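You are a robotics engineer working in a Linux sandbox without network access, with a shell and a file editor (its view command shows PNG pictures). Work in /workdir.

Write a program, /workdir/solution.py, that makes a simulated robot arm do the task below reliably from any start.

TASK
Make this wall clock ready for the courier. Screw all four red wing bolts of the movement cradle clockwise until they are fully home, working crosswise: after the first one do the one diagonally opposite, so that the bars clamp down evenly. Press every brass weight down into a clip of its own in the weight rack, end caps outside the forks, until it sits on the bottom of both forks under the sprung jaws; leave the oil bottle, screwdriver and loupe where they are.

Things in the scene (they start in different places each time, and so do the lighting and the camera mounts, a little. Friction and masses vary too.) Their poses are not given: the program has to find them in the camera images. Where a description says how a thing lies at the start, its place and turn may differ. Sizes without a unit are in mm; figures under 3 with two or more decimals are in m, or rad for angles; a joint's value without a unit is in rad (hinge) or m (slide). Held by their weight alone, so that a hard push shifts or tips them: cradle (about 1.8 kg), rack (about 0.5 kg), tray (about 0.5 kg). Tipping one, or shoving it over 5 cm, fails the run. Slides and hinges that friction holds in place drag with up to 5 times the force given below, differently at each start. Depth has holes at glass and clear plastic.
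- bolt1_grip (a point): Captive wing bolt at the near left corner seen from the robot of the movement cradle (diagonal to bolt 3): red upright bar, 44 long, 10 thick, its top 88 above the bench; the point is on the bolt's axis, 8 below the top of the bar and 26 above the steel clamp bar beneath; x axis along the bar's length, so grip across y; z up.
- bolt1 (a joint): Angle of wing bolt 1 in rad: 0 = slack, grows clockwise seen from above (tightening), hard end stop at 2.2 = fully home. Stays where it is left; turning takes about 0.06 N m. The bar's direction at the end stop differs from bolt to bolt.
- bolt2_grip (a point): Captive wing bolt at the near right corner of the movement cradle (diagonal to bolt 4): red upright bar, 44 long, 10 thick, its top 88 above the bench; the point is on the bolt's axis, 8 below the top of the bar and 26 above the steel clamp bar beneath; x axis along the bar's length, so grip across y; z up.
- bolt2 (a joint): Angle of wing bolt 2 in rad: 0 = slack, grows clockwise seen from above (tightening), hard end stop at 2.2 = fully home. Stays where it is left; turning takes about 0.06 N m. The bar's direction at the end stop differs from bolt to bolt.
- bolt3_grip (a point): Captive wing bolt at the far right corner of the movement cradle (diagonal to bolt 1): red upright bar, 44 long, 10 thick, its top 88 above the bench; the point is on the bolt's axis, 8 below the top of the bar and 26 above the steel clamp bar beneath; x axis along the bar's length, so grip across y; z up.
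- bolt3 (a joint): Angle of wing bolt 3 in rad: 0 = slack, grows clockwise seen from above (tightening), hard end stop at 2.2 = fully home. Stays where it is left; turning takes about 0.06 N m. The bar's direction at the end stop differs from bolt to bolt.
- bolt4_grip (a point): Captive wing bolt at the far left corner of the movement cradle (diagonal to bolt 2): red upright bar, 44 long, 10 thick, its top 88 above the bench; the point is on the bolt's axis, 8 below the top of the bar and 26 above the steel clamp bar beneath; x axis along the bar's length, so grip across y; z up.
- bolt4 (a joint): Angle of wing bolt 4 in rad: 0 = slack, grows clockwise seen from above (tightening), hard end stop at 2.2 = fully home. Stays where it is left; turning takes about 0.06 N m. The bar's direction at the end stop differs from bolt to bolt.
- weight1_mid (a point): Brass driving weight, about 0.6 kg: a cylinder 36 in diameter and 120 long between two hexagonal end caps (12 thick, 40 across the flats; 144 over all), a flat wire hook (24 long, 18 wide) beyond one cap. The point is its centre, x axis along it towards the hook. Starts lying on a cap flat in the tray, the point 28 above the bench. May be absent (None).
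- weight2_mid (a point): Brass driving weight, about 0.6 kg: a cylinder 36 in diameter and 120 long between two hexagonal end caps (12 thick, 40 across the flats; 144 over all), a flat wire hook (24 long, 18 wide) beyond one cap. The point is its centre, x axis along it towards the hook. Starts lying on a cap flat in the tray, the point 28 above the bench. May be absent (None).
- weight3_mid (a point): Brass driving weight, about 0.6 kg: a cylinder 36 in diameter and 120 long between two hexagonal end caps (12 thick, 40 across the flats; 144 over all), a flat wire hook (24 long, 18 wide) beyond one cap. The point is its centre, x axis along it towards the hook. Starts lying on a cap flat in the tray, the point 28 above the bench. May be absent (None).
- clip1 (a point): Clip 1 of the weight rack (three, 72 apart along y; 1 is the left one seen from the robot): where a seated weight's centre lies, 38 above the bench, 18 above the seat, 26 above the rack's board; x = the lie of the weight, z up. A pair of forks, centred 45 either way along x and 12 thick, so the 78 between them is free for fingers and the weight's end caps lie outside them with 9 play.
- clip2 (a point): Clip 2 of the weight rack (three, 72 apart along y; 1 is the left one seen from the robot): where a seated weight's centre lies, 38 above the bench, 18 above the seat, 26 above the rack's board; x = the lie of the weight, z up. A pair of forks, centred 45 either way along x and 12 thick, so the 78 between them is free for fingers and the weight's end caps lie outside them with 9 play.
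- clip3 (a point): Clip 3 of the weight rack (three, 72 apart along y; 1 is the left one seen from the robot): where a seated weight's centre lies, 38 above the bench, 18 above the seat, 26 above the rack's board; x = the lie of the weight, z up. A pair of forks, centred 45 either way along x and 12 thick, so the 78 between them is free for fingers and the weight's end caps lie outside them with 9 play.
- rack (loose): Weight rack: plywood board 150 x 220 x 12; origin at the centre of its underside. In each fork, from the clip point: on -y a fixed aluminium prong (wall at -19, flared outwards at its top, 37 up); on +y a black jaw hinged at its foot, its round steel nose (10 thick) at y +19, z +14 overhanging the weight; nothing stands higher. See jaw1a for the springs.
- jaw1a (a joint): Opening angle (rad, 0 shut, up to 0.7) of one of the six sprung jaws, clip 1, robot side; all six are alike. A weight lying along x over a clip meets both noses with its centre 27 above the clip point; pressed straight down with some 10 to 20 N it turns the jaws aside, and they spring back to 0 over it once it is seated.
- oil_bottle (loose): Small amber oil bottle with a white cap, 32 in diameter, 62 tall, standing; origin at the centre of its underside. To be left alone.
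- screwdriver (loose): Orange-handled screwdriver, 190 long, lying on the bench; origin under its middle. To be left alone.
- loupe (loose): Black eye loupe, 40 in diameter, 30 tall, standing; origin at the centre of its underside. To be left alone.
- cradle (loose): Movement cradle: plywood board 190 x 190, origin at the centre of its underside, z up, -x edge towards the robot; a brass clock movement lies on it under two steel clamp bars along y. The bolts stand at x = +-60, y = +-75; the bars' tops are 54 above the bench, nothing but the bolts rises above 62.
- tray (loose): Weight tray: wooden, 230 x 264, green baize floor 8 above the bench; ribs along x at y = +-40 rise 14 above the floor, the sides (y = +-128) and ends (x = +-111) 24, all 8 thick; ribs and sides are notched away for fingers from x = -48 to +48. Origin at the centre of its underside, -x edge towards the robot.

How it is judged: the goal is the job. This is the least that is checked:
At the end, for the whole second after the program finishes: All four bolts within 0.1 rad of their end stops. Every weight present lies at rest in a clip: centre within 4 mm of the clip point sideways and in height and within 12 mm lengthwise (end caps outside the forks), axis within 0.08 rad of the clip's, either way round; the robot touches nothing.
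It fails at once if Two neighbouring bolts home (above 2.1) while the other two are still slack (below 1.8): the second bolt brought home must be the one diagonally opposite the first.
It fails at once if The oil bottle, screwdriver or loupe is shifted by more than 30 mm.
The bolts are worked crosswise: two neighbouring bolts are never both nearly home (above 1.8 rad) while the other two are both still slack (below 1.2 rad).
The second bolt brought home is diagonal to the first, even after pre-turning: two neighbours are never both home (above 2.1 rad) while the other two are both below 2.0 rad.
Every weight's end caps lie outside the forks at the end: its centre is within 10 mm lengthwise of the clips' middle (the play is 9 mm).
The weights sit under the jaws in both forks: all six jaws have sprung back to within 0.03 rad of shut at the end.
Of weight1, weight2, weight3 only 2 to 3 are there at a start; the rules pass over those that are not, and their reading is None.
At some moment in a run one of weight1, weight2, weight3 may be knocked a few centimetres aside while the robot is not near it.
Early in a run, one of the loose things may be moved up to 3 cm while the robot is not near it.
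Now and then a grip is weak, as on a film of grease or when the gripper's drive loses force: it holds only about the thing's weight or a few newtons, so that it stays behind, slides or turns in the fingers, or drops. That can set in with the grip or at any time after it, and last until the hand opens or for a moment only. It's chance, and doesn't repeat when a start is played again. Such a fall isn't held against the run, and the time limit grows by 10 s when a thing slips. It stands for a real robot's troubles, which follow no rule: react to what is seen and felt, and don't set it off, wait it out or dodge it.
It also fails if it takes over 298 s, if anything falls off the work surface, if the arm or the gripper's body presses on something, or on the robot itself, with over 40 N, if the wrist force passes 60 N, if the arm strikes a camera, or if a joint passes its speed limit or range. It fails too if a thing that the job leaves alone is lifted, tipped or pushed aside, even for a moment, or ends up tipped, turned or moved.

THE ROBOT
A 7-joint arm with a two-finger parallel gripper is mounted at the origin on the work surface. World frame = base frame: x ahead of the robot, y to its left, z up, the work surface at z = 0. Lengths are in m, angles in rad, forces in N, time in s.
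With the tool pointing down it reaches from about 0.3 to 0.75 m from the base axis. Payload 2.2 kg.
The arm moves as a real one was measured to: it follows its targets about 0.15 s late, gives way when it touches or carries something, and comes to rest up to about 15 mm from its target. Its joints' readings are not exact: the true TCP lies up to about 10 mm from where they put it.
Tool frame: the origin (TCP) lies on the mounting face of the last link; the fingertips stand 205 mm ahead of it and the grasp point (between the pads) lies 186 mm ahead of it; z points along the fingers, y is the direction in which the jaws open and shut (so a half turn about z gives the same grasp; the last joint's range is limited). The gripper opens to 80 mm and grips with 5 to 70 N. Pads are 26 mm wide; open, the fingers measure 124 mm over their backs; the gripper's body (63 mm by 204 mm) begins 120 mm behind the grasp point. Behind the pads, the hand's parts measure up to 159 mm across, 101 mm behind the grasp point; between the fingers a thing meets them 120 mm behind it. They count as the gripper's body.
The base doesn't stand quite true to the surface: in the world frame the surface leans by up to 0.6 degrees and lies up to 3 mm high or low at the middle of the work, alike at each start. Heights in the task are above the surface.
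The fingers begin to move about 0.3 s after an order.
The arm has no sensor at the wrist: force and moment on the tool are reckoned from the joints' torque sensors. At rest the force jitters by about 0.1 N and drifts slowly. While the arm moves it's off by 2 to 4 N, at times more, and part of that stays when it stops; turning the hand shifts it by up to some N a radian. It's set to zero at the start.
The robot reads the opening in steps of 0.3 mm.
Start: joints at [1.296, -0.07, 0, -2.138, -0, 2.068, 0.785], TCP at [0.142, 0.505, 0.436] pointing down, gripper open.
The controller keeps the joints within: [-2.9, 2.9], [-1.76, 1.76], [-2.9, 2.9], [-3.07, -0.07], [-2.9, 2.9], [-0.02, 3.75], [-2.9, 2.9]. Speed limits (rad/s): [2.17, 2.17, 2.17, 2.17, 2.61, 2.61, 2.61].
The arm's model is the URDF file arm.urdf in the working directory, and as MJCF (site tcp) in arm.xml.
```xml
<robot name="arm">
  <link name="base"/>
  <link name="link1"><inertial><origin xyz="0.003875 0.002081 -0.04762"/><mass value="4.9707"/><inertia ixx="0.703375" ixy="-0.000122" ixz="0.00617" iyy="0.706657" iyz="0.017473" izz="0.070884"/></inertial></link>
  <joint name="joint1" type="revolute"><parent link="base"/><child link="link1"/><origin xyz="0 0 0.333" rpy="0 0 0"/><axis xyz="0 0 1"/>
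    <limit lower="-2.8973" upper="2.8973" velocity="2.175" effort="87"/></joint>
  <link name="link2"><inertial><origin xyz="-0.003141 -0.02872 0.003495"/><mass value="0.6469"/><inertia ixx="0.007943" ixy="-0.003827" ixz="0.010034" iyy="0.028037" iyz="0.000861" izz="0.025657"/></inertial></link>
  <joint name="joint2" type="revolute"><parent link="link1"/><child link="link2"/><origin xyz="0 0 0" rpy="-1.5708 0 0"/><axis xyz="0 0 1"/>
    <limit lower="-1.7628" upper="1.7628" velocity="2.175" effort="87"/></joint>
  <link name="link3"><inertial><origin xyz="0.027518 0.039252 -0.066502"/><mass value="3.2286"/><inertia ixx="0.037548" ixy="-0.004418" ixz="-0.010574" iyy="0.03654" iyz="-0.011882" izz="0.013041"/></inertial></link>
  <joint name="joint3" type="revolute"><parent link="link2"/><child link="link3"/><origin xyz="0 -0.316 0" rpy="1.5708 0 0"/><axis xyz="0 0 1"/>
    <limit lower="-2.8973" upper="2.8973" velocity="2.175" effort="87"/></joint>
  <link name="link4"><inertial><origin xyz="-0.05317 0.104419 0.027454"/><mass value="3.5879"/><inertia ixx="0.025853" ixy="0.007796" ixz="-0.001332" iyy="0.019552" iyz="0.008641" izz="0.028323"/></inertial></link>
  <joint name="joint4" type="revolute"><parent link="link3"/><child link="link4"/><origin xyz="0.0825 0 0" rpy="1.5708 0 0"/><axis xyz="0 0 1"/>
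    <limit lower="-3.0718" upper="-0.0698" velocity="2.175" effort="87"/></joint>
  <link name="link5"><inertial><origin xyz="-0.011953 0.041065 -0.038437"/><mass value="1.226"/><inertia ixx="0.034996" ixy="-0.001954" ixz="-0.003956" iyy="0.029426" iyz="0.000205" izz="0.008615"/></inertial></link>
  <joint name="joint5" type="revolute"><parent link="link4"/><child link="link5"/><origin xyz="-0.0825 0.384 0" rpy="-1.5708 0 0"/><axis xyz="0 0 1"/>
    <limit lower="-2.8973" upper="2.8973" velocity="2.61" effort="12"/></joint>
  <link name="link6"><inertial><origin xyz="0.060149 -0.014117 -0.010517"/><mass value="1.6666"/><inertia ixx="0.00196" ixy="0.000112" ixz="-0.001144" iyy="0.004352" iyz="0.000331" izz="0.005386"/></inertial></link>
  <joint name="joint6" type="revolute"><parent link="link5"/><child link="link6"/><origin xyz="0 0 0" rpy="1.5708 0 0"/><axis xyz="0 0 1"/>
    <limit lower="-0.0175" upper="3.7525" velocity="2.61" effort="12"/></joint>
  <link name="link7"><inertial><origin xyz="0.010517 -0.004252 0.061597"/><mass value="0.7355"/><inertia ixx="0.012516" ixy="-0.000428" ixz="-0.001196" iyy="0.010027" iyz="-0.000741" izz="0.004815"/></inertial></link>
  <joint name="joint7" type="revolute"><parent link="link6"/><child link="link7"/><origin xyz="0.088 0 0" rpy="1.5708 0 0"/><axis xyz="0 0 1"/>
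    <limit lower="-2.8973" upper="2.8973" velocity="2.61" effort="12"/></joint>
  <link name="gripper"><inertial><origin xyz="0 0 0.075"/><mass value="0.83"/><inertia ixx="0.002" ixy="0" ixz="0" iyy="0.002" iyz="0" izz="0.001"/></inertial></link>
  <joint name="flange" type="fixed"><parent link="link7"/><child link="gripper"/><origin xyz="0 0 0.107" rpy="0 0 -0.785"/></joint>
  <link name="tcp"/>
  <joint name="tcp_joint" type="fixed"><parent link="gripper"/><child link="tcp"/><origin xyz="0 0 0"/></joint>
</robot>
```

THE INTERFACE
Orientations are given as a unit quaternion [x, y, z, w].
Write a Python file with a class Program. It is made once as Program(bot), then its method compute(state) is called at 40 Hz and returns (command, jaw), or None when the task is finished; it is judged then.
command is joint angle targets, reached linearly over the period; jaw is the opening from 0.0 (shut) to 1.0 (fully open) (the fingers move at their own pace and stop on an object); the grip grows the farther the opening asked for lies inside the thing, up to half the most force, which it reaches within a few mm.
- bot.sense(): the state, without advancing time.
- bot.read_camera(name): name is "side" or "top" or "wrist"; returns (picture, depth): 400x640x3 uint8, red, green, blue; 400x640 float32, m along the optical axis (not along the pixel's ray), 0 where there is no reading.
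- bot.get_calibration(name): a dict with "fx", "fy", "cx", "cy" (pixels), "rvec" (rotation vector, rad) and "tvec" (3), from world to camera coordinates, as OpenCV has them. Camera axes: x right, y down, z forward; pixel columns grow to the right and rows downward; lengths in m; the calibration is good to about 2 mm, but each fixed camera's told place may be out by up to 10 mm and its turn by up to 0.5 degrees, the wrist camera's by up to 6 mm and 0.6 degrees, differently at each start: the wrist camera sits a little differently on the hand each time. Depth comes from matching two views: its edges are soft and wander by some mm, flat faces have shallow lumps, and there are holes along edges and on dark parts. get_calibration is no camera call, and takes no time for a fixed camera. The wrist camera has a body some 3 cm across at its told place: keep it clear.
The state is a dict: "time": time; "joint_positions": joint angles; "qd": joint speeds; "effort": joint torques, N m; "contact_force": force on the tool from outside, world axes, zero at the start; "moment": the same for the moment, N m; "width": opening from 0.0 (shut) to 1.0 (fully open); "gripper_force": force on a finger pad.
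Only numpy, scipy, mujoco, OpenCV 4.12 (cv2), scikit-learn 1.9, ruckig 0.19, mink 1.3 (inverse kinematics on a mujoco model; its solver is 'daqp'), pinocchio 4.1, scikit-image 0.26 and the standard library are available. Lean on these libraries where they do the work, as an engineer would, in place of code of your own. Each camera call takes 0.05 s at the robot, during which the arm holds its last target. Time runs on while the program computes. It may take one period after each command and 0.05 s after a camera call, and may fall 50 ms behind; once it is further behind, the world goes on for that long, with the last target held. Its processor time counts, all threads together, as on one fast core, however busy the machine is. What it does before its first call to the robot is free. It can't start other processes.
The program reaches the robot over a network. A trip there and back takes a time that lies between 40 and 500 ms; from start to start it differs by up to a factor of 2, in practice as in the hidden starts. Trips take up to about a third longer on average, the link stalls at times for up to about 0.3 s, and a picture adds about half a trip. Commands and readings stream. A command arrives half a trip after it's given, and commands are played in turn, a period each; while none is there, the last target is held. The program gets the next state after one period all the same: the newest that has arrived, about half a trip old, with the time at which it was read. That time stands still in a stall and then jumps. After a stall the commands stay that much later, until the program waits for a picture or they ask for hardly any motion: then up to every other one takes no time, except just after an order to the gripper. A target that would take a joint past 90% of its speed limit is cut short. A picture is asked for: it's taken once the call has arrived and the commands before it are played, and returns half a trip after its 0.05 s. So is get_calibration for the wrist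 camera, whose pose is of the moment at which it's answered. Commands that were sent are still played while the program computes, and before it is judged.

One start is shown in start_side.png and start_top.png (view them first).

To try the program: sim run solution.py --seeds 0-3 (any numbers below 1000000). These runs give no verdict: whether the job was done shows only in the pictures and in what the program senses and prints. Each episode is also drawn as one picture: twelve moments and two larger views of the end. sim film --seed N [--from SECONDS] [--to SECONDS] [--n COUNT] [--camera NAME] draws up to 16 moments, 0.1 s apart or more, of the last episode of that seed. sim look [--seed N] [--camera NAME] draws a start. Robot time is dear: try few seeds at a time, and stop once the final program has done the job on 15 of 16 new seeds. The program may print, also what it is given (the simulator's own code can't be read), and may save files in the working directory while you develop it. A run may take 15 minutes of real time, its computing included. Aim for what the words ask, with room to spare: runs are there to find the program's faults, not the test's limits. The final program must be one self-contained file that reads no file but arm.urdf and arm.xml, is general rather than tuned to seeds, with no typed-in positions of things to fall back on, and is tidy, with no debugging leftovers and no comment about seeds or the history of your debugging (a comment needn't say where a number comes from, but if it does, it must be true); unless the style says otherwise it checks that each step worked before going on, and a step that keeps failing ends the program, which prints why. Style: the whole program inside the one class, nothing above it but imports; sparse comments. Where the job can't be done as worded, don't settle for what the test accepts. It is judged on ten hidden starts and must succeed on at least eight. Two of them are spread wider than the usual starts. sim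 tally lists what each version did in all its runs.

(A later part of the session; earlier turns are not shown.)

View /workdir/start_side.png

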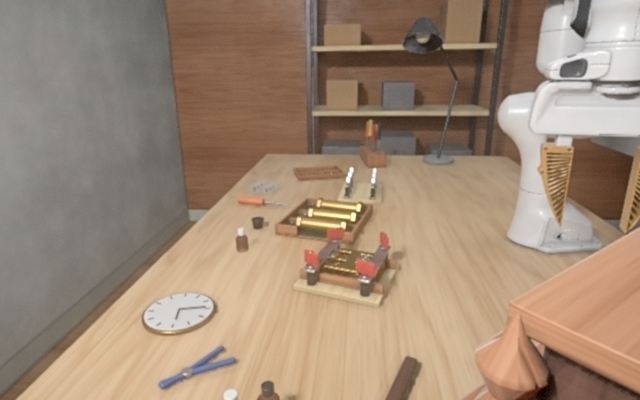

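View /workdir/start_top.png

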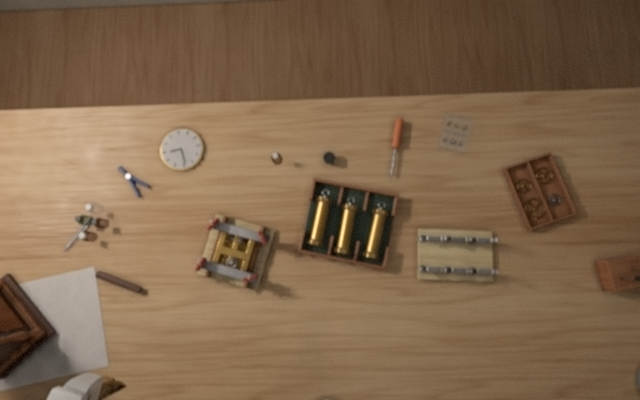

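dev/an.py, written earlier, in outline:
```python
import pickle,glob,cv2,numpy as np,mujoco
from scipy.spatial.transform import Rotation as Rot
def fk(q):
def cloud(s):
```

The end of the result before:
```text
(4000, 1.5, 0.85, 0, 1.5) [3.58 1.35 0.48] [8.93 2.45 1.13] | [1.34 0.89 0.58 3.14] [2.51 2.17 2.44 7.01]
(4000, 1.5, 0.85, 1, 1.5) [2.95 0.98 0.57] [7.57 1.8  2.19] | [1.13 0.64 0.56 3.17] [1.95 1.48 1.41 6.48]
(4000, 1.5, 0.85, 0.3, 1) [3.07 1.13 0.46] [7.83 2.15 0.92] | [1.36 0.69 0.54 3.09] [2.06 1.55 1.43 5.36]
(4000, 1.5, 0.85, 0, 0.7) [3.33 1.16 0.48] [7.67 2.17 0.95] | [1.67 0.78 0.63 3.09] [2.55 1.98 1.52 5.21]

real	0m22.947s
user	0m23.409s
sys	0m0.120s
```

```bash
cd /workdir; cat > dev/z.py <<'E'
import sys;sys.path.insert(0,'dev')
from an import *
sh,log=pickle.load(open(sorted(glob.glob('data/ex_*'))[0],'rb'))
w=[s for s in sh if s['c']=='wrist']
def z(s,x,y,W,H,k):
    h=cv2.applyColorMap(np.clip((cloud(s)[...,2])/.1*255,0,255).astype(np.uint8),cv2.COLORMAP_TURBO);h[s['d']==0]=0
    return cv2.resize(np.hstack([s['im'][y:y+H,x:x+W,::-1],h[y:y+H,x:x+W]]),None,fx=k,fy=k,interpolation=cv2.INTER_NEAREST)
cv2.imwrite('pics/a.png',np.vstack([z(w[5],240,70,240,110,3),z(w[5],270,230,240,100,3),z(w[7],100,155,240,170,3),z(w[8],110,60,240,190,3)]))
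E
python dev/z.py
```

View /workdir/pics/a.png

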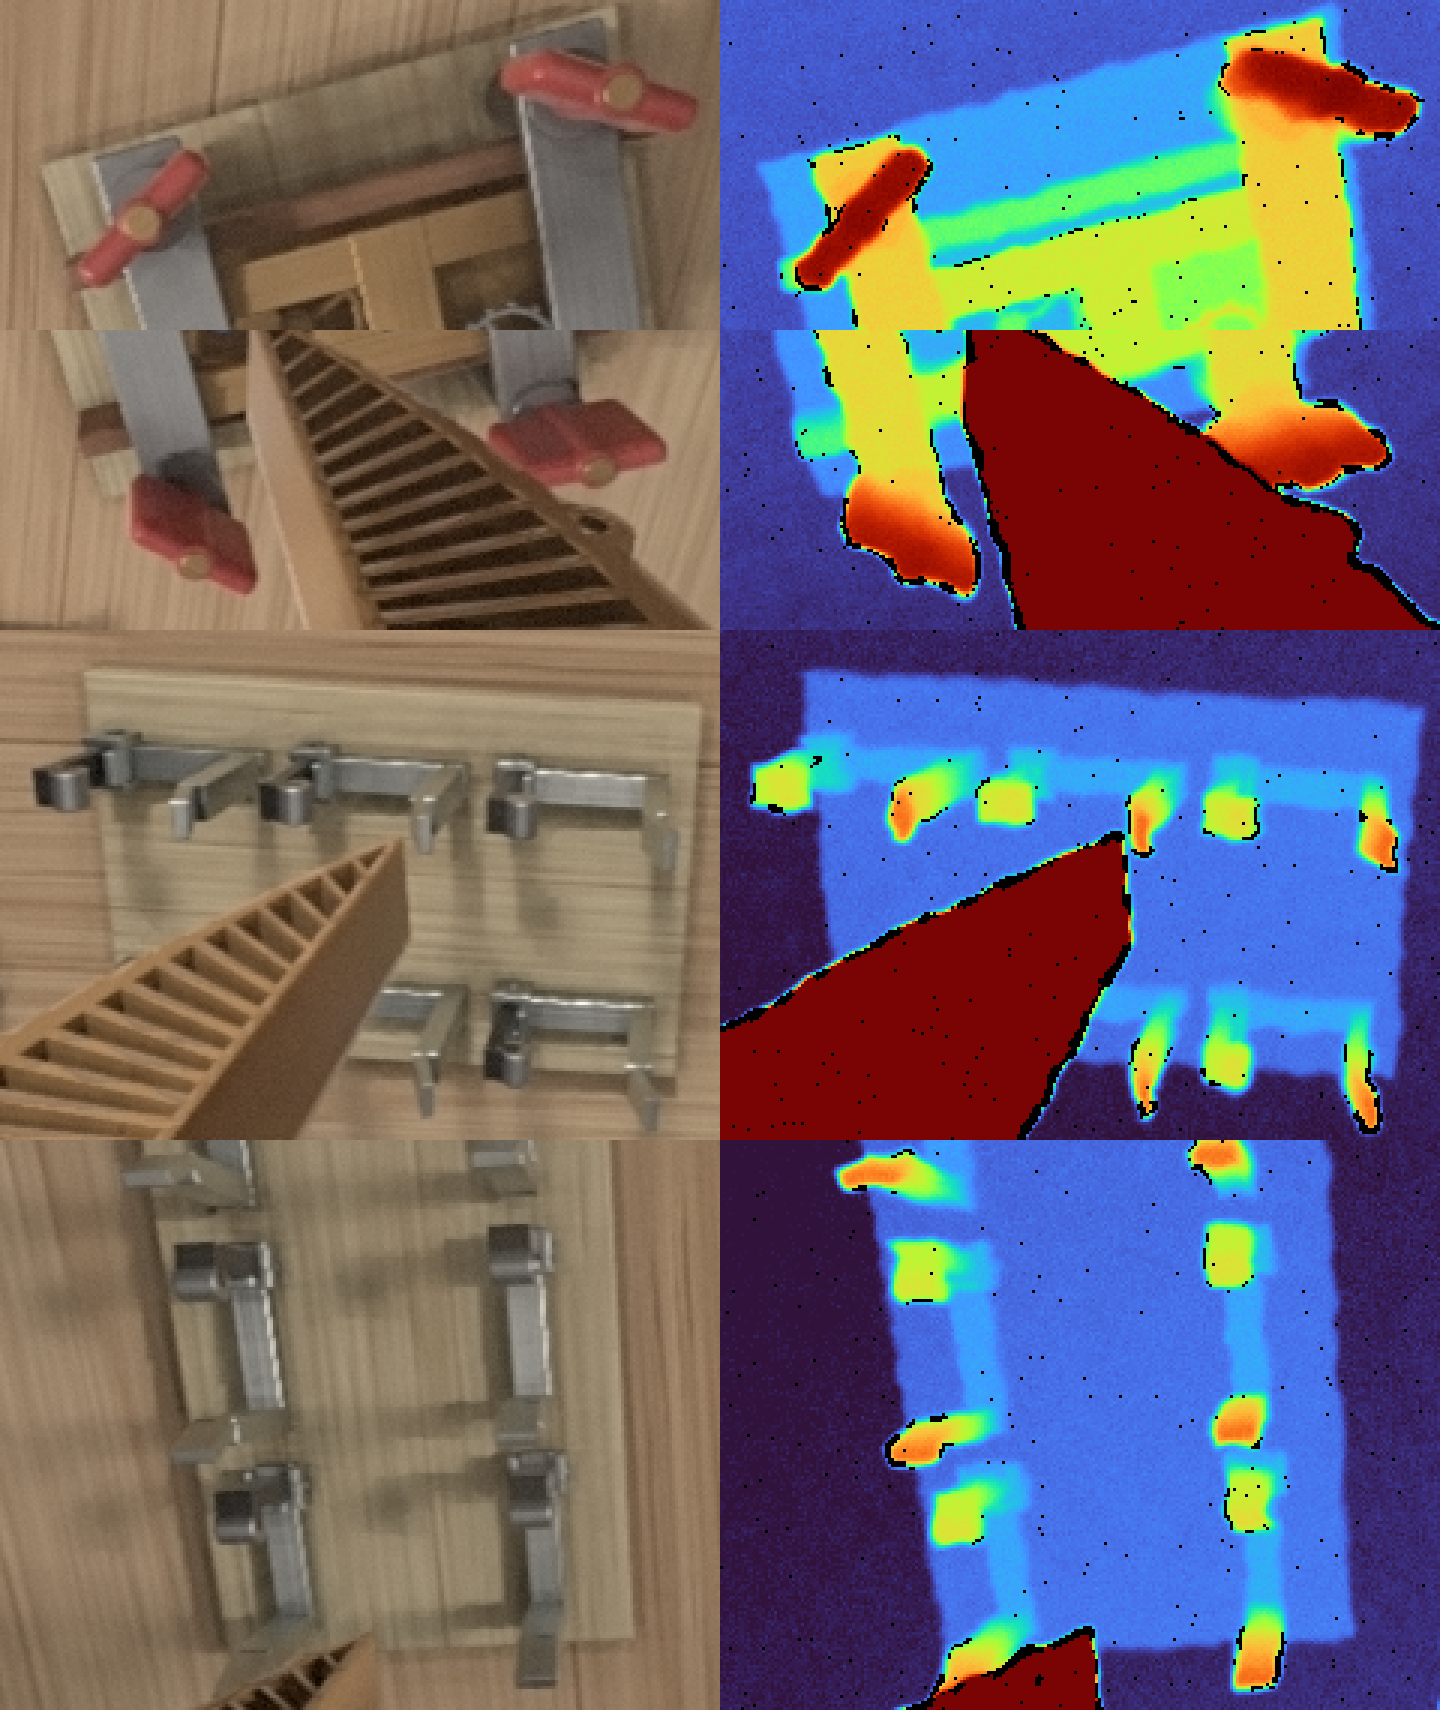

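```bash
cd /workdir; cat > solution.py <<'E'
from collections import deque
from types import SimpleNamespace

import cv2
import mink
import mujoco
import numpy as np
import ruckig
from scipy.optimize import least_squares
from scipy.spatial import cKDTree
from scipy.spatial.transform import Rotation
from sklearn.cluster import DBSCAN


class Program:
    """Tightens the cradle's bolts crosswise, then presses the weights into the rack.

    Steps are generators that yield once per control period. Things and goals are given in the
    bench frame (z = 0 on the bench), which every wrist picture ties afresh to the arm's own frame.
    """

    class Failed(Exception):
        pass

    DT = 0.025
    GRASP, TIPS, OPENING = 0.186, 0.205, 0.080
    FACE_X, FACE_TAPER = 0.012, 0.011       # the fingers' side face as the depth camera sees it
    WRIST_RANGE = 2.78

    # The arm as a spring with dry friction in its joints.
    JOINT_STIFFNESS = np.array([40., 30, 50, 25, 35, 25, 10])
    TOOL_STIFFNESS = np.array([400., 400, 400, 15, 15, 15])
    FRICTION = np.array([0.64, 0.68, 0.55, 0.51, 0.72, 0.79, 0.43])
    BIAS = np.array([0, -1.0, 0, 0.55, 0.15, 0, 0.14])
    LEVER = np.array([0.5, 0.55, 0.5, 0.45, 0.25, 0.3, 0.1])

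    BOLTS = {1: (-0.06, 0.075), 3: (0.06, -0.075), 2: (-0.06, -0.075), 4: (0.06, 0.075)}
    BOLT_TOP, BOLT_TRAVEL = 0.088, 2.2
    CLIPS, CLIP_Z = (0.072, 0.0, -0.072), 0.038
    RADIUS, HALF_LENGTH, WEIGHT = 0.018, 0.072, 5.9
    CARRY_Z = 0.15

    # Rough shapes as (x, y, half x, half y, top); a top of None is left out of the match.
    SHAPES = {
        "cradle": [(0, 0, .095, .095, .012), (0, 0, .06, .055, .04)]
        + [(x, 0, .012, .088, .054) for x in (-.06, .06)]
        + [(x, y, .012, .012, .075) for x in (-.06, .06) for y in (-.075, .075)],
        "rack": [(0, 0, .075, .11, .012), (0, 0, .036, .095, None)]
        + [(x, y + dy, .006, .007, .05) for x in (-.045, .045) for y in (-.072, 0, .072) for dy in (-.023, .023)],
        "tray": [(0, 0, .115, .132, .03), (0, 0, .048, .132, .008), (0, 0, .107, .124, .01)]
        + [(0, y, .08, .02, .03) for y in (-.08, 0, .08)],
    }

    def __init__(self, bot):
        self.bot = bot
        self.model = mujoco.MjModel.from_xml_path("arm.xml")
        self.data = mujoco.MjData(self.model)
        self.config = mink.Configuration(self.model)
        self.tool_task = mink.FrameTask("tcp", "site", position_cost=1.0, orientation_cost=0.5)
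        self.elbow_task = mink.PostureTask(self.model, cost=[0, 0, 0.1, 0, 0, 0, 0])
        self.elbow_task.set_target(np.zeros(7))
        self.limits = [mink.ConfigurationLimit(self.model, min_distance_from_limits=0.06)]

        self.state = bot.sense()
        self.q = np.array(self.state["joint_positions"])
        point, rot, _, _ = self.kinematics(self.q)
        self.pose = np.r_[point, np.arctan2(rot[1, 0], rot[0, 0]), 0, 0]     # grasp point, yaw, tilt
        self.trail = deque([self.q], maxlen=32)
        self.recent = deque([self.state], maxlen=6)
        self.slip, self.smooth_slip, self.trim = np.zeros(7), np.zeros(7), np.zeros(7)
        self.servo = True
        self.lift = 0.0
        self.gap = self.OPENING
        self.lean, self.shift = np.eye(3), np.zeros(3)
        self.mount = None
        self.places = {}
        self.job = self.run()

    def compute(self, state):
        self.state = state
        self.recent.append(state)
        try:
            next(self.job)
        except StopIteration:
            return None
        except self.Failed as reason:
            print(f"Stopped at {state['time']:.0f} s: {reason}")
            return None
        return self.command(), self.gap / self.OPENING

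    def report(self, text):
        print(f"{self.state['time']:5.1f} s  {text}")

    # ---------------------------------------------------------------- arm

    @staticmethod
    def turn_z(angle):
        return Rotation.from_rotvec([0, 0, angle]).as_matrix()

    @staticmethod
    def wrap(angle, period=np.pi):
        return (angle + period / 2) % period - period / 2

    def tool_rotation(self, pose):
        return Rotation.from_rotvec([pose[4], pose[5], 0]).as_matrix() @ self.turn_z(pose[3]) * [1, -1, -1]

    def kinematics(self, q):
        """Grasp point, tool rotation, and the Jacobians of the TCP and of the grasp point."""
        self.data.qpos[:] = q
        mujoco.mj_kinematics(self.model, self.data)
        mujoco.mj_comPos(self.model, self.data)
        rot = self.data.site_xmat[0].reshape(3, 3).copy()
        point = self.data.site_xpos[0] + self.GRASP * rot[:, 2]
        tcp, grasp = np.zeros((6, 7)), np.zeros((3, 7))
        mujoco.mj_jacSite(self.model, self.data, tcp[:3], tcp[3:], 0)
        mujoco.mj_jac(self.model, self.data, grasp, None, point, self.model.site_bodyid[0])
        return point, rot, tcp, grasp

    def solve_joints(self):
        rot = self.tool_rotation(self.pose)
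        self.tool_task.set_target(mink.SE3.from_rotation_and_translation(
            mink.SO3.from_matrix(rot), self.pose[:3] - self.GRASP * rot[:, 2]))
        self.config.update(self.q)
        for _ in range(2):
            step = mink.solve_ik(self.config, [self.tool_task, self.elbow_task], 1.0, "daqp", 1e-4, limits=self.limits)
            self.config.integrate_inplace(step, 1.0)
        return self.config.q.copy()

    def command(self):
        """Joint targets, led by what friction and the load will take off them."""
        q = self.solve_joints()
        self.slip += (q - self.q) / 0.001
        self.q = q
        self.trail.append(q)
        _, _, tcp, grasp = self.kinematics(q)
        stiffness = np.diag(self.JOINT_STIFFNESS) + tcp.T * self.TOOL_STIFFNESS @ tcp
        if self.servo and np.abs(self.state["qd"][:6]).max() < 0.25:
            error = np.clip(self.path_error(), -0.02, 0.02)
            self.slip += 3000 * error * self.DT
            self.trim = np.clip(self.trim + 1.4 * stiffness @ error * self.DT, -4, 4)
        self.slip = np.clip(self.slip, -1, 1)
        self.smooth_slip += 0.3 * (self.slip - self.smooth_slip)
        torque = self.BIAS + self.FRICTION * self.smooth_slip + self.trim + grasp[2] * self.lift
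        low, high = self.model.jnt_range.T
        return np.clip(q + np.linalg.solve(stiffness, torque), low + 0.02, high - 0.02)

    def path_error(self):
        """Joint error to the nearest point of the recent path, so that mere lateness doesn't count."""
        expected = self.state["joint_positions"] + 0.25 * np.asarray(self.state["qd"])
        trail = np.array(self.trail)
        errors, steps = trail[:-1] - expected, np.diff(trail, axis=0)
        weights = self.LEVER ** 2
        share = np.clip(-(errors * steps) @ weights / (steps ** 2 @ weights + 1e-14), 0, 1)
        errors += share[:, None] * steps
        return errors[np.argmin(errors ** 2 @ weights)]

    def grasp_point(self):
        return self.lean.T @ (self.kinematics(self.state["joint_positions"])[0] - self.shift)

    def planned_point(self):
        return self.lean.T @ (self.pose[:3] - self.shift)

    def felt(self, key):
        return np.mean([state[key] for state in self.recent], axis=0)

    def width(self):
        return self.state["width"] * self.OPENING

    def wrist_angle(self, point, yaw):
        return np.pi / 4 + np.arctan2(point[1], point[0]) - yaw

    def wait(self, seconds):
        for _ in range(round(seconds / self.DT)):
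            yield

    def move(self, point, yaw=None, tilt=(0, 0), speed=0.3, stop=None):
        """Straight move of the grasp point. Returns False if stop() cut it short."""
        goal = np.r_[self.lean @ point + self.shift, self.pose[3] if yaw is None else yaw,
                     Rotation.from_matrix(self.lean).as_rotvec()[:2] + tilt]
        request = ruckig.InputParameter(6)
        request.current_position, request.target_position = self.pose.tolist(), goal.tolist()
        request.max_velocity = [speed] * 3 + [1.3, 0.5, 0.5]
        request.max_acceleration = [0.7] * 3 + [3.0, 1.5, 1.5]
        request.max_jerk = [4.0] * 3 + [15.0] * 3
        request.synchronization = ruckig.Synchronization.Phase
        path = ruckig.Trajectory(6)
        ruckig.Ruckig(6).calculate(request, path)
        for time in np.arange(self.DT, path.duration + self.DT, self.DT):
            if stop and stop():
                return False
            self.pose = np.array(path.at_time(min(time, path.duration))[0])
            yield
        return True

    def settle(self, tolerance=0.001, stop=None):
        """Waits for the arm to rest on its goal. Returns False if it stays well short of it."""
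        for tick in range(140):
            if stop and stop():
                return False
            point, rot, _, _ = self.kinematics(self.state["joint_positions"])
            twist = Rotation.from_matrix(self.tool_rotation(self.pose) @ rot.T).magnitude()
            miss = max(np.linalg.norm(point - self.pose[:3]), 0.1 * twist)
            if tick > 8 and miss < tolerance and np.abs(self.state["qd"]).max() < 0.012:
                return True
            yield
        return miss < tolerance + 0.003

    def rise(self, height):
        point = self.planned_point()
        if point[2] < height:
            tilt = self.pose[4:] - Rotation.from_matrix(self.lean).as_rotvec()[:2]
            yield from self.move(np.r_[point[:2], height], tilt=tilt, speed=0.15)

    def lower(self, point, yaw=None, tilt=(0, 0), limit=10.0):
        """Guarded descent. Returns False if something is in the way."""
        rest = self.felt("contact_force")[2]

        def blocked():
            return self.felt("contact_force")[2] - rest > limit

        return ((yield from self.move(point, yaw, tilt, 0.04, blocked))
                and (yield from self.settle(0.0015, blocked)))

    def set_gap(self, gap):
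        self.gap = gap
        yield from self.wait(0.6)
        for _ in range(60):
            if abs(self.recent[0]["width"] - self.state["width"]) < 0.005 and self.recent[0]["time"] < self.state["time"] - 0.08:
                if gap == 0 or abs(self.width() - gap) < 0.003:
                    break
            yield

    # ---------------------------------------------------------------- cameras

    def camera_pose(self, name):
        calibration = self.bot.get_calibration(name)
        rot = Rotation.from_rotvec(np.ravel(calibration["rvec"])).as_matrix().T
        v, u = np.mgrid[:400, :640]
        rays = np.stack([(u - calibration["cx"]) / calibration["fx"], (v - calibration["cy"]) / calibration["fy"],
                         np.ones(u.shape)], axis=-1).astype(np.float32)
        return rot, -rot @ np.ravel(calibration["tvec"]), rays

    def calibrate_wrist(self):
        """Finds the camera's place on the hand from the faces of the open fingers."""
        _, depth = self.bot.read_camera("wrist")
        rot, origin, self.rays = self.camera_pose("wrist")
        point, tool, _, _ = self.kinematics(self.bot.sense()["joint_positions"])
        rot, origin = tool.T @ rot, tool.T @ (origin - point)
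        near = (depth > 0) & (depth < 0.23)
        solid = cv2.morphologyEx(near.astype(np.uint8), cv2.MORPH_CLOSE, np.ones((3, 3), np.uint8))
        near &= cv2.erode(solid, np.ones((5, 5), np.uint8)) > 0
        points = (self.rays[near] * depth[near, None]) @ rot.T + origin
        points = points[(points[:, 2] > -0.096) & (points[:, 2] < 0.004)][::3]
        if len(points) < 1000:
            raise self.Failed("the wrist camera doesn't see the fingers")

        def corrected(fix, cloud):
            return Rotation.from_rotvec(fix[2:]).apply(cloud) + [fix[0], fix[1], 0]

        def off_side(cloud):
            return cloud[:, 0] - self.FACE_X + self.FACE_TAPER * cloud[:, 2]

        def off_pad(cloud):
            return np.abs(cloud[:, 1]) - self.OPENING / 2

        y = points[:, 1]
        fix = np.array([-np.percentile(off_side(points), 70),
                        -(np.percentile(y[y > 0], 2) + np.percentile(y[y < 0], 98)) / 2, 0, 0, 0])
        for _ in range(3):
            now = corrected(fix, points)
            pads = points[(off_side(now) < -0.005) & (np.abs(off_pad(now)) < 0.003)]
            sides = points[(np.abs(off_side(now)) < 0.003) & (off_pad(now) > 0.003)]
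            fix = least_squares(lambda f: np.r_[off_pad(corrected(f, pads)), off_side(corrected(f, sides))],
                                fix, loss="soft_l1", f_scale=0.0005).x
        self.mount = Rotation.from_rotvec(fix[2:]).as_matrix() @ rot, corrected(fix, origin)

    def bench_plane(self, points):
        """The lowest well-supported plane near z = 0, as z = a x + b y + c."""
        points = points[np.abs(points[:, 2]) < 0.04]
        points = points[::max(1, len(points) // 4000)].astype(float)
        if len(points) < 300:
            raise self.Failed("the bench is not in view")
        design, z = np.c_[points[:, :2], np.ones(len(points))], points[:, 2]
        picks = np.random.default_rng(0).integers(len(points), size=(150, 3))
        planes = (np.linalg.pinv(design[picks]) @ z[picks, None])[..., 0]
        misses = z - planes @ design.T
        plane = planes[np.argmax((np.abs(misses) < 0.002).sum(1) - (misses < -0.005).sum(1))]
        for band in (0.004, 0.0025, 0.0025):
            keep = np.abs(z - design @ plane) < band
            plane = np.linalg.lstsq(design[keep], z[keep], rcond=None)[0]
        return plane

    def level(self, picture, depth, rays, rot, origin, pivot):
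        """A picture's points in the bench frame, and where that frame lies."""
        cloud = (rays * depth[..., None]) @ rot.T.astype(np.float32) + origin.astype(np.float32)
        a, b, c = self.bench_plane(cloud[::4, ::4][depth[::4, ::4] > 0])
        lean = Rotation.from_rotvec([b, -a, 0]).as_matrix()
        shift = np.r_[pivot, a * pivot[0] + b * pivot[1] + c] - lean @ np.r_[pivot, 0]
        cloud = (cloud - shift.astype(np.float32)) @ lean.astype(np.float32)
        return SimpleNamespace(picture=picture, cloud=cloud, valid=depth > 0, eye=lean.T @ (origin - shift),
                               lean=lean, shift=shift)

    def look_top(self):
        picture, depth = self.bot.read_camera("top")
        rot, origin, rays = self.camera_pose("top")
        return self.level(picture, depth, rays, rot, origin, np.array([0.5, 0.0]))

    def look(self):
        picture, depth = self.bot.read_camera("wrist")
        state = self.bot.sense()
        point, tool, _, _ = self.kinematics(state["joint_positions"])
        rot, origin = self.mount
        view = self.level(picture, depth, self.rays, tool @ rot, point + tool @ origin, point[:2])
        local = (self.rays * depth[..., None]) @ rot.T.astype(np.float32) + origin.astype(np.float32)
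        fingers = (view.valid & (np.abs(local[..., 0]) < 0.02) & (local[..., 2] < 0.022)
                   & (np.abs(local[..., 1]) > state["width"] * self.OPENING / 2 - 0.003))
        view.valid &= (cv2.dilate(fingers.astype(np.uint8), np.ones((9, 9), np.uint8)) == 0) & (local[..., 2] > -0.06)
        view.hand, view.tool = view.lean.T @ (point - view.shift), view.lean.T @ tool
        self.lean, self.shift = view.lean, view.shift
        return view

    def look_at(self, spot, yaw, height, ahead):
        """Takes a wrist picture with the spot that far ahead of the fingers."""
        yield from self.rise(min(height, 0.13))
        yield from self.move(np.r_[spot[:2] - ahead * self.turn_z(yaw)[:2, 0], height], yaw)
        yield from self.settle(0.006)
        return self.look()

    # ---------------------------------------------------------------- finding things

    def match(self, view, name, near=None):
        """Rough (x, y, yaw) of a thing, from matching its shape against the view's height map."""
        cell, half = 0.004, 38
        low, high = (np.array([0.12, -0.72]), np.array([0.92, 0.72])) if near is None else (near[:2] - 0.21, near[:2] + 0.21)
        size = np.round((high - low) / cell).astype(int)
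        points = view.cloud[view.valid]
        points = points[(points[:, 2] > -0.03) & (points[:, 2] < 0.1)]
        index = np.round((points[:, :2] - low) / cell).astype(int)
        inside = ((index >= 0) & (index < size)).all(1)
        flat = np.ravel_multi_index(index[inside].T, size)
        count = np.bincount(flat, minlength=size.prod()).reshape(size)
        heights = np.bincount(flat, points[inside, 2], size.prod()).reshape(size) / np.maximum(count, 1)
        heights, seen = np.arctan(heights / 0.025).astype(np.float32), (count > 0).astype(np.float32)

        def correlate(image, kernel):
            return cv2.filter2D(image, -1, kernel.astype(np.float32), borderType=cv2.BORDER_CONSTANT)

        grid = np.stack(np.mgrid[-half - 8:half + 9, -half - 8:half + 9], axis=-1) * cell
        best = (np.inf, None)
        for yaw in np.arange(-1.5, 1.6, 0.1) if near is None else near[2] + np.arange(-0.24, 0.25, 0.04):
            local = grid @ self.turn_z(yaw)[:2, :2]
            shape = np.zeros(grid.shape[:2])
            mask = (np.abs(local) < np.add(self.SHAPES[name][0][2:4], 0.016)).all(-1) * 1.0
            for x, y, half_x, half_y, top in self.SHAPES[name]:
                box = (np.abs(local - (x, y)) <= (half_x, half_y)).all(-1)
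                if top is not None:
                    shape[box] = np.arctan(top / 0.025)
                elif near is not None:
                    mask[box] = 0
            shape = cv2.GaussianBlur(shape, (0, 0), 1.0)
            support = correlate(seen, mask)
            cost = (correlate(heights ** 2, mask) - 2 * correlate(heights, mask * shape)
                    + correlate(seen, mask * shape ** 2)) / np.maximum(support, 1)
            cost[support < 0.35 * mask.sum()] = np.inf
            cost[:half - 3], cost[3 - half:], cost[:, :half - 3], cost[:, 3 - half:] = [np.inf] * 4
            spot = np.unravel_index(np.argmin(cost), cost.shape)
            if cost[spot] < best[0]:
                best = (cost[spot], np.r_[low + cell * np.array(spot), yaw])
        self.cost = best[0]
        return best[1] if best[0] < 0.1 else None

    def find_rack(self, view):
        """Fits the board's outline to the pixels on the step between bench and board."""
        guess = self.match(view, "rack", self.places["rack"])
        if guess is None:
            return None
        z = view.cloud[..., 2]
        tall = cv2.dilate((view.valid & (z > 0.018)).astype(np.uint8), np.ones((7, 7), np.uint8)) > 0
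        step = view.cloud[view.valid & ~tall & (z > 0.004) & (z < 0.008)].astype(float)
        on_top = step + (view.eye - step) * ((0.012 - step[:, 2]) / (view.eye[2] - step[:, 2]))[:, None]

        def outside(pose, keep):
            distances = [(np.abs((points[keep, :2] - pose[:2]) @ self.turn_z(pose[2])[:2, :2]) - (0.075, 0.11)).max(1)
                         for points in (step, on_top)]
            return np.minimum(*distances) - pose[3]

        pose = np.r_[guess, 0]
        for band in (0.008, 0.004, 0.003):
            keep = np.abs(outside(pose, slice(None))) < band
            if keep.sum() < 120:
                return None
            pose = least_squares(lambda p: np.r_[outside(p, keep), 2 * p[3]], pose, loss="soft_l1", f_scale=0.001).x
        self.cost = (self.cost, keep.sum(), pose[3], outside(pose, keep).std())
        self.places["rack"] = pose[:3]
        return pose[:3]

    def find_bolt(self, view, near, reach):
        """(x, y, direction) of the top of the red bar nearest to a spot."""
        z = view.cloud[..., 2]
        top = view.valid & (np.abs(z - self.BOLT_TOP) < 0.006)
        count, labels = cv2.connectedComponents(cv2.morphologyEx(top.astype(np.uint8), cv2.MORPH_CLOSE, np.ones((3, 3), np.uint8)))
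        found = []
        for label in range(1, count):
            pixels = top & (labels == label)
            if pixels.sum() < 60:
                continue
            points = view.cloud[pixels][:, :2].astype(float)
            red, green, _ = np.median(view.picture[pixels], axis=0)
            axes = np.linalg.svd(points - points.mean(0), full_matrices=False)[2]
            low, high = np.percentile(points @ axes.T, (3, 97), axis=0)
            centre = (low + high) / 2 @ axes
            if red > 1.25 * green and 0.032 < high[0] - low[0] < 0.052 and np.linalg.norm(centre - near[:2]) < reach:
                found.append(np.r_[centre, np.arctan2(axes[0, 1], axes[0, 0])])
        return min(found, key=lambda bolt: np.linalg.norm(bolt[:2] - near[:2]), default=None)

    def find_weights(self, view):
        """Every point votes for an axis one radius beneath it; the votes on a weight gather in a line."""
        valid = view.valid.astype(np.float32)
        smooth = cv2.GaussianBlur(view.cloud * valid[..., None], (0, 0), 1.5) / (cv2.GaussianBlur(valid, (0, 0), 1.5)[..., None] + 1e-6)
        raised = view.valid & (view.cloud[..., 2] > 0.017)
        points = view.cloud[raised].astype(float)
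        normals = np.cross(cv2.Sobel(smooth, -1, 0, 1)[raised], cv2.Sobel(smooth, -1, 1, 0)[raised])
        normals /= np.linalg.norm(normals, axis=1, keepdims=True) + 1e-12
        if len(points) < 200:
            return []
        _, thinned = np.unique(np.ravel_multi_index((points // 0.002).astype(int).T, (2048,) * 3, mode="wrap"), return_index=True)
        thinned = thinned[normals[thinned, 2] > 0.3]
        votes = smooth[raised][thinned] - self.RADIUS * normals[thinned]
        votes = votes[cKDTree(votes).query_ball_point(votes, 0.004, return_length=True) > 30]
        if len(votes) < 50:
            return []
        labels = DBSCAN(eps=0.005, min_samples=5).fit_predict(votes)
        weights = []
        for label in np.argsort(-np.bincount(labels + 1)[1:])[:12]:
            line = votes[labels == label]
            if len(line) < 50 or any(self.axis_distance(line.mean(0), known) < 0.012 for known in weights):
                continue
            weight = self.fit_weight(points, view.picture[raised], line)
            if weight:
                weights.append(weight)
        return weights

    def axis_distance(self, points, weight):
        offset = points - weight.centre
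        along = np.clip(offset @ weight.axis, -self.HALF_LENGTH, self.HALF_LENGTH)
        return np.linalg.norm(offset - np.multiply.outer(along, weight.axis), axis=-1)

    def fit_weight(self, points, colours, line):
        centre = line.mean(0).astype(float)
        axis = np.linalg.svd(line - centre, full_matrices=False)[2][0].astype(float)
        if abs(axis[2]) > 0.7:
            return None
        close = np.linalg.norm(points - centre, axis=1) < 0.16
        points, colours = points[close], colours[close]

        def frame(direction):
            direction = direction / np.linalg.norm(direction)
            side = np.cross([0, 0, 1], direction)
            side /= np.linalg.norm(side)
            return np.c_[direction, side, np.cross(direction, side)]

        def radial(fix, local):
            return np.hypot(local[:, 1] - fix[0] - fix[2] * local[:, 0], local[:, 2] - fix[1] - fix[3] * local[:, 0]) - self.RADIUS

        for span, band in ((0.03, 0.004), (0.05, 0.003), (0.055, 0.002)):
            axes = frame(axis)
            local = (points - centre) @ axes
            body = (np.abs(local[:, 0]) < span) & (local[:, 2] > 0.006) & (np.abs(radial(np.zeros(4), local)) < band)
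            if body.sum() < 150:
                return None
            sample = local[body][::max(1, body.sum() // 600)]
            fix = least_squares(radial, np.zeros(4), args=(sample,), loss="soft_l1", f_scale=0.0007).x
            centre, axis = centre + axes @ [0, fix[0], fix[1]], axes @ [1, fix[2], fix[3]]
            axes = frame(axis)
            local = (points - centre) @ axes
            crest = np.sort(local[(np.abs(local[:, 1]) < 0.009) & (local[:, 2] > 0.013) & (local[:, 2] < 0.027), 0])
            if len(crest) < 50:
                return None
            crest = max(np.split(crest, np.flatnonzero(np.diff(crest) > 0.008) + 1), key=len)
            ends = crest[2], crest[-3]
            centre = centre + axes[:, 0] * np.mean(ends)
        red, green, blue = np.median(colours[body], axis=0)
        length, rough = ends[1] - ends[0], radial(fix, sample).std()
        if length < 0.06 or rough > 0.0012 or np.ptp(sample[:, 1]) < 0.018 or not (red > 1.25 * blue and green > 1.1 * blue):
            return None
        return SimpleNamespace(centre=centre, axis=axes[:, 0], axes=axes, length=length, rough=rough,
                               whole=abs(length - 2 * self.HALF_LENGTH) < 0.008, colour=(red, green, blue))
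E
cat > dev/off.py <<'E'
import sys,pickle,glob,time,numpy as np,cv2
sys.path.insert(0,'/workdir')
np.set_printoptions(precision=4,suppress=True,linewidth=170)
import solution
class Bot:
    s=None
    def sense(b): return b.s['st']
    def read_camera(b,n): return b.s['im'],b.s['d']
    def get_calibration(b,n): return b.s['cal']
def load(f):
    sh,log=pickle.load(open(f,'rb'))[:2]
    b=Bot();b.s=[s for s in sh if s['c']=='wrist'][0]
    if not hasattr(solution.Program,'run'): solution.Program.run=lambda s:None
    p=solution.Program(b);p.calibrate_wrist()
    return p,b,sh,log
E
cat > dev/t1.py <<'E'
from off import *
for f in sorted(glob.glob('data/*.pk')):
    p,b,sh,log=load(f);print(f,p.mount[1])
    b.s=sh[0];t=time.process_time();v=p.look_top()
    for n in p.SHAPES: p.places[n]=p.match(v,n);print(n,p.places[n],p.cost)
    print('t',time.process_time()-t);c=p.places['cradle']
    for s in [s for s in sh if s['c']=='wrist'][1:9]:
        b.s=s;t=time.process_time();v=p.look();t1=time.process_time();W=p.find_weights(v);t2=time.process_time()
        r=p.find_rack(v);t3=time.process_time();print(' view',v.hand,'times %.2f %.2f %.2f'%(t1-t,t2-t1,t3-t2),'rack',r,p.cost)
        for w in W: print('    w',w.centre,w.axis,'%.4f %.5f'%(w.length,w.rough),np.array(w.colour))
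        for k,o in p.BOLTS.items():
            r=p.find_bolt(v,c[:2]+p.turn_z(c[2])[:2,:2]@o,.04)
            if r is not None: print('    b',k,r)
E
python dev/t1.py
```

```text
data/ex_1799217678385.pk [ 0.0814  0.0144 -0.1664]
cradle [ 0.416 -0.292  0.4  ] 0.047150094
rack [0.436 0.4   0.   ] 0.024327708
tray [0.584 0.064 0.3  ] 0.042353876
t 9.603435994999998
 view [0.4551 0.2977 0.2584] times 0.27 0.34 0.58 rack [ 0.4531  0.3791 -0.0389] (np.float32(0.030917317), np.int64(363), np.float64(0.0003507336843453722), np.float64(0.0009589561261346357))
    w [0.5771 0.1217 0.0284] [ 0.9815  0.1915 -0.0037] 0.1452 0.00076 [103.  78.  51.]
    w [ 0.6005 -0.0415  0.0282] [0.9575 0.2884 0.0018] 0.1445 0.00086 [102.  77.  52.]
    w [0.5858 0.0367 0.028 ] [0.9635 0.2678 0.0038] 0.1434 0.00085 [98. 74. 49.]
    w [0.4353 0.6182 0.002 ] [0.3605 0.9327 0.0054] 0.1462 0.00075 [69. 51. 43.]
 view [ 0.455  -0.0038  0.2579] times 0.74 0.33 0.59 rack [ 0.4532  0.3766 -0.0322] (np.float32(0.042770986), np.int64(343), np.float64(0.00038239714265751143), np.float64(0.0009189557015173776))
    w [0.5783 0.1183 0.0281] [0.9806 0.196  0.0011] 0.1462 0.00077 [116.  87.  59.]
    w [0.5865 0.0334 0.0279] [0.9621 0.2727 0.0015] 0.1453 0.00079 [107.  81.  54.]
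    w [ 0.5979 -0.0457  0.0281] [ 0.9576  0.2881 -0.0044] 0.1364 0.00077 [110.  83.  55.]
    w [ 0.4167 -0.3176  0.0313] [ 0.47   -0.8827  0.0012] 0.1043 0.00101 [120.  93.  65.]
    w [ 0.3996 -0.3338  0.0338] [ 0.2258  0.9722 -0.0619] 0.1515 0.00106 [111.  93.  69.]
    b 1 [ 0.3443 -0.2629 -2.8208]
    b 3 [ 0.5088 -0.3612 -2.1804]
    b 2 [ 0.3958 -0.4035  2.9964]
    b 4 [ 0.4569 -0.2219  2.7468]
 view [ 0.4498 -0.3056  0.2538] times 0.08 0.47 0.50 rack None inf
    w [ 0.5991 -0.0465  0.0281] [0.9596 0.2813 0.0008] 0.1445 0.00086 [110.  84.  56.]
    w [0.5857 0.0319 0.0279] [ 0.9619  0.2735 -0.0014] 0.1466 0.00090 [109.  83.  55.]
    w [ 0.4191 -0.3161  0.0309] [ 0.3265 -0.9452 -0.0022] 0.1038 0.00095 [131. 103.  71.]
    b 1 [ 0.3441 -0.2655 -2.8521]
    b 3 [ 0.507  -0.3656 -2.2037]
    b 4 [ 0.4554 -0.2254  2.6357]
 view [ 0.4945 -0.3033  0.1444] times 0.08 0.46 0.49 rack None inf
    w [ 0.5783 -0.0507  0.0282] [ 0.9525  0.3044 -0.0072] 0.1006 0.00089 [109.  84.  56.]
    w [ 0.4078 -0.2748  0.0308] [ 0.9335  0.3585 -0.0023] 0.1527 0.00086 [116.  89.  60.]
    w [ 0.4116 -0.3108  0.031 ] [ 0.4967 -0.8679 -0.0017] 0.0939 0.00100 [117.  90.  61.]
    b 1 [ 0.3444 -0.2636 -2.8386]
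    b 3 [ 0.5084 -0.362  -2.2317]
 view [ 0.4942 -0.3029  0.1445] times 0.06 0.56 0.52 rack None inf
    w [ 0.5805 -0.0503  0.028 ] [ 0.9538  0.3003 -0.0061] 0.1072 0.00088 [136. 106.  72.]
    w [ 0.4187 -0.3188  0.0309] [ 0.3885 -0.9214  0.004 ] 0.0992 0.00094 [147. 116.  80.]
    w [ 0.4231 -0.3606  0.0311] [ 0.8312  0.5454 -0.1079] 0.1303 0.00114 [124. 100.  74.]
    w [ 0.3726 -0.2874  0.0308] [0.9644 0.2644 0.0101] 0.0740 0.00088 [140. 109.  76.]
    b 3 [ 0.5058 -0.3647  0.912 ]
    b 2 [ 0.3944 -0.4058  2.9309]
    b 4 [ 0.4552 -0.2245  2.7135]
 view [ 0.5015 -0.0027  0.1461] times 0.11 0.77 0.59 rack [ 0.4513  0.3785 -0.0346] (np.float32(0.045376737), np.int64(438), np.float64(0.0004158561467766126), np.float64(0.0008285177585633841))
    w [0.586  0.0359 0.028 ] [ 0.9643  0.2648 -0.001 ] 0.1483 0.00065 [118.  90.  60.]
    w [ 0.6008 -0.0421  0.0281] [ 0.9557  0.2945 -0.0022] 0.1459 0.00068 [122.  92.  62.]
    w [0.5761 0.1208 0.028 ] [0.9805 0.1966 0.0006] 0.1461 0.00072 [129.  98.  66.]
    w [ 0.4166 -0.3032  0.0311] [ 0.4261 -0.9047 -0.0049] 0.0816 0.00095 [124.  96.  66.]
    w [ 0.4099 -0.2737  0.031 ] [0.9718 0.2359 0.0048] 0.1536 0.00091 [126.  98.  68.]
    b 1 [ 0.3453 -0.261  -2.7786]
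    b 4 [ 0.457  -0.2206  2.6979]
 view [0.5032 0.2984 0.1485] times 0.06 0.41 0.52 rack [ 0.4511  0.3807 -0.0343] (np.float32(0.038644895), np.int64(444), np.float64(0.0004995302197833136), np.float64(0.0007904638692311919))
    w [0.5748 0.1228 0.0281] [0.9806 0.1958 0.0035] 0.1466 0.00073 [104.  78.  52.]
    w [0.5833 0.0375 0.028 ] [ 0.9635  0.2678 -0.001 ] 0.1468 0.00083 [103.  78.  52.]
    w [0.4236 0.5969 0.0022] [0.3678 0.9299 0.0005] 0.0993 0.00072 [71. 53. 44.]
 view [0.503  0.2998 0.1488] times 0.07 0.18 0.67 rack [ 0.4506  0.3818 -0.0372] (np.float32(0.039430823), np.int64(458), np.float64(0.000303662018710255), np.float64(0.0006566376105502244))
    w [0.5358 0.1172 0.0283] [ 0.9839  0.1774 -0.0193] 0.0667 0.00089 [95. 73. 49.]
data/ex_1799217685496.pk [ 0.0826  0.0073 -0.1663]
cradle [ 0.432  0.316 -0.2  ] 0.053044993
rack [ 0.504 -0.392  0.1  ] 0.035565175
tray [ 0.652 -0.056  0.3  ] 0.07333348
t 8.671044663
 view [0.4545 0.2971 0.258 ] times 0.15 0.44 0.48 rack None inf
    w [ 0.6242 -0.0129  0.0283] [ 0.8898 -0.4564  0.0001] 0.1244 0.00088 [112.  91.  59.]
    w [0.4279 0.3122 0.031 ] [ 0.1657  0.9862 -0.0029] 0.1059 0.00100 [158. 131.  89.]
    w [0.4338 0.6173 0.0023] [0.3731 0.9278 0.0024] 0.1465 0.00079 [110.  94.  85.]
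    b 3 [ 0.4797  0.2265 -2.5464]
    b 2 [0.3601 0.2499 2.141 ]
    b 4 [0.5069 0.3737 2.3022]
 view [ 0.4544 -0.0043  0.2575] times 0.09 0.53 0.51 rack [ 0.5013 -0.3971  0.0594] (np.float32(0.03794642), np.int64(425), np.float64(0.0008366305105852781), np.float64(0.0010129408735970462))
    w [ 0.6172 -0.0119  0.0281] [ 0.8989 -0.438  -0.0077] 0.1070 0.00083 [138. 114.  76.]
    w [ 0.6245 -0.1596  0.0284] [ 0.9599  0.2804 -0.0064] 0.0785 0.00085 [150. 124.  83.]
    w [0.4386 0.3516 0.0309] [ 0.9803 -0.1976 -0.0036] 0.1525 0.00086 [255. 250. 184.]
    w [0.424  0.3113 0.0311] [ 0.0483  0.9988 -0.0041] 0.1064 0.00100 [255. 227. 166.]
    w [0.4325 0.3073 0.0317] [ 0.975  -0.2046 -0.0863] 0.1448 0.00106 [233.5 222.  168. ]
    b 1 [0.3882 0.3905 2.9372]
    b 3 [ 0.4781  0.2222 -2.4997]
    b 2 [0.3617 0.2447 2.0219]
 view [ 0.449  -0.3061  0.2536] times 0.09 0.36 0.50 rack [ 0.4995 -0.3982  0.0568] (np.float32(0.037939217), np.int64(437), np.float64(0.0006565027900303341), np.float64(0.0009765436779610228))
    w [ 0.6192 -0.0154  0.0281] [ 0.8956 -0.4449 -0.0027] 0.1165 0.00085 [156. 130.  88.]
    w [ 0.626  -0.1606  0.0286] [ 0.9529  0.3032 -0.0125] 0.0881 0.00087 [145. 120.  80.]
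 view [ 0.4942 -0.3037  0.1439] times 0.08 0.32 0.52 rack [ 0.5003 -0.3959  0.0603] (np.float32(0.048960116), np.int64(443), np.float64(0.000628594543812493), np.float64(0.0007007593486618063))
    w [ 0.6254 -0.1583  0.0285] [ 0.949   0.315  -0.0103] 0.0871 0.00081 [150. 124.  83.]
 view [ 0.4939 -0.3027  0.1439] times 0.08 0.14 0.67 rack [ 0.499  -0.3955  0.0623] (np.float32(0.032542355), np.int64(492), np.float64(0.0007292736226694536), np.float64(0.0007009279096000925))
 view [ 0.5011 -0.0031  0.1455] times 0.07 0.43 0.53 rack [ 0.5019 -0.3946  0.0678] (np.float32(0.025725124), np.int64(542), np.float64(0.0007731748842501749), np.float64(0.0008498299777018105))
    w [ 0.6215 -0.0116  0.0282] [ 0.8974 -0.4412 -0.0009] 0.1153 0.00068 [151. 124.  83.]
    w [ 0.6281 -0.1559  0.0285] [ 0.9499  0.3124 -0.0094] 0.0895 0.00082 [166. 137.  93.]
    w [0.4087 0.2718 0.0311] [ 0.9801 -0.1986  0.0059] 0.1085 0.00089 [234. 197. 141.]
    w [0.4224 0.2893 0.0312] [ 0.0306 -0.9995  0.0089] 0.0616 0.00096 [248. 209. 150.]
    b 3 [ 0.4773  0.225  -2.5421]
 view [0.5028 0.2983 0.1479] times 0.07 0.47 0.49 rack None inf
    w [0.4226 0.5975 0.0025] [0.3657 0.9307 0.0063] 0.1003 0.00072 [109.  91.  81.]
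    w [0.4199 0.293  0.0314] [ 0.2943 -0.9556 -0.0126] 0.0784 0.00103 [149. 122.  82.]
    w [0.4258 0.3115 0.0311] [ 0.2256  0.9742 -0.0004] 0.1008 0.00094 [154. 127.  85.]
    b 2 [0.3602 0.2498 2.0318]
    b 4 [0.5071 0.3741 2.3234]
 view [0.5037 0.2989 0.1481] times 0.08 0.47 0.49 rack None inf
    w [0.4306 0.3298 0.0311] [ 0.0433 -0.9991  0.0013] 0.0783 0.00096 [136.  111.5  74. ]
    w [0.3935 0.3099 0.0352] [ 0.7436  0.6642 -0.0764] 0.1671 0.00107 [104.  97.  76.]
    b 1 [ 0.3893  0.3994 -0.1553]
    b 3 [ 0.4783  0.2299 -2.5573]
    b 4 [ 0.5058  0.3768 -0.7919]
data/id_1799218049167.pk [ 0.0832  0.0098 -0.1662]
cradle [ 0.532  0.324 -0.1  ] 0.042221792
rack [ 0.544 -0.408 -0.1  ] 0.035498243
tray [0.456 0.048 0.   ] 0.03349801
t 7.851716214
 view [0.4226 0.2965 0.2291] times 0.07 0.65 0.58 rack None inf
    w [0.4464 0.1247 0.0279] [0.9972 0.0745 0.0022] 0.1415 0.00078 [150. 119.  78.]
    w [ 0.4441 -0.0346  0.0278] [ 1.     -0.0042  0.0034] 0.1449 0.00083 [153. 122.  82.]
    w [0.448  0.0416 0.0277] [ 1.     -0.0032 -0.0018] 0.1431 0.00080 [152. 121.  80.]
    w [0.5077 0.3675 0.0306] [ 0.9202 -0.3909  0.0197] 0.0949 0.00100 [189. 153. 105.]
    w [0.4353 0.6177 0.0021] [0.3673 0.9301 0.0023] 0.1452 0.00077 [108.  91.  81.]
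    w [0.5201 0.3249 0.0315] [ 0.9724  0.2103 -0.1009] 0.1302 0.00105 [133.5 120.   96. ]
    w [0.5339 0.304  0.0307] [-0.662  -0.7495 -0.003 ] 0.0916 0.00103 [161. 129.  87.]
    b 1 [0.4811 0.4005 2.7293]
    b 3 [ 0.5825  0.2406 -2.8647]
    b 2 [0.4646 0.2538 2.195 ]
 view [ 0.6641 -0.0075  0.2053] times 0.08 0.61 0.54 rack [ 0.536  -0.4111 -0.1556] (np.float32(0.040958177), np.int64(371), np.float64(-0.0001577245767730638), np.float64(0.0009215664221476075))
    w [ 0.4423 -0.0379  0.0276] [ 1.     -0.0089  0.0001] 0.1500 0.00072 [123.  97.  65.]
    w [0.4476 0.038  0.0275] [ 1.     -0.0065  0.005 ] 0.1475 0.00072 [127. 100.  66.]
    w [0.4278 0.1194 0.0278] [ 0.9978  0.0652 -0.0092] 0.1184 0.00080 [124.  97.  63.]
    w [ 0.7175 -0.0946  0.0069] [ 0.9988 -0.0458  0.0179] 0.0933 0.00090 [174. 114.  83.]
    w [0.5374 0.3342 0.0306] [ 0.4796 -0.8775 -0.0051] 0.0916 0.00098 [168. 135.  93.]
    w [0.5276 0.3218 0.0308] [ 0.0775  0.997  -0.0008] 0.0976 0.00096 [168. 135.  92.]
    b 3 [ 0.5858  0.2363 -2.8744]
 view [ 0.4519 -0.3026  0.2231] times 0.06 0.06 0.79 rack [ 0.5333 -0.4139 -0.1511] (np.float32(0.034615207), np.int64(334), np.float64(-0.0004294029751519661), np.float64(0.0009736379649011561))
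```

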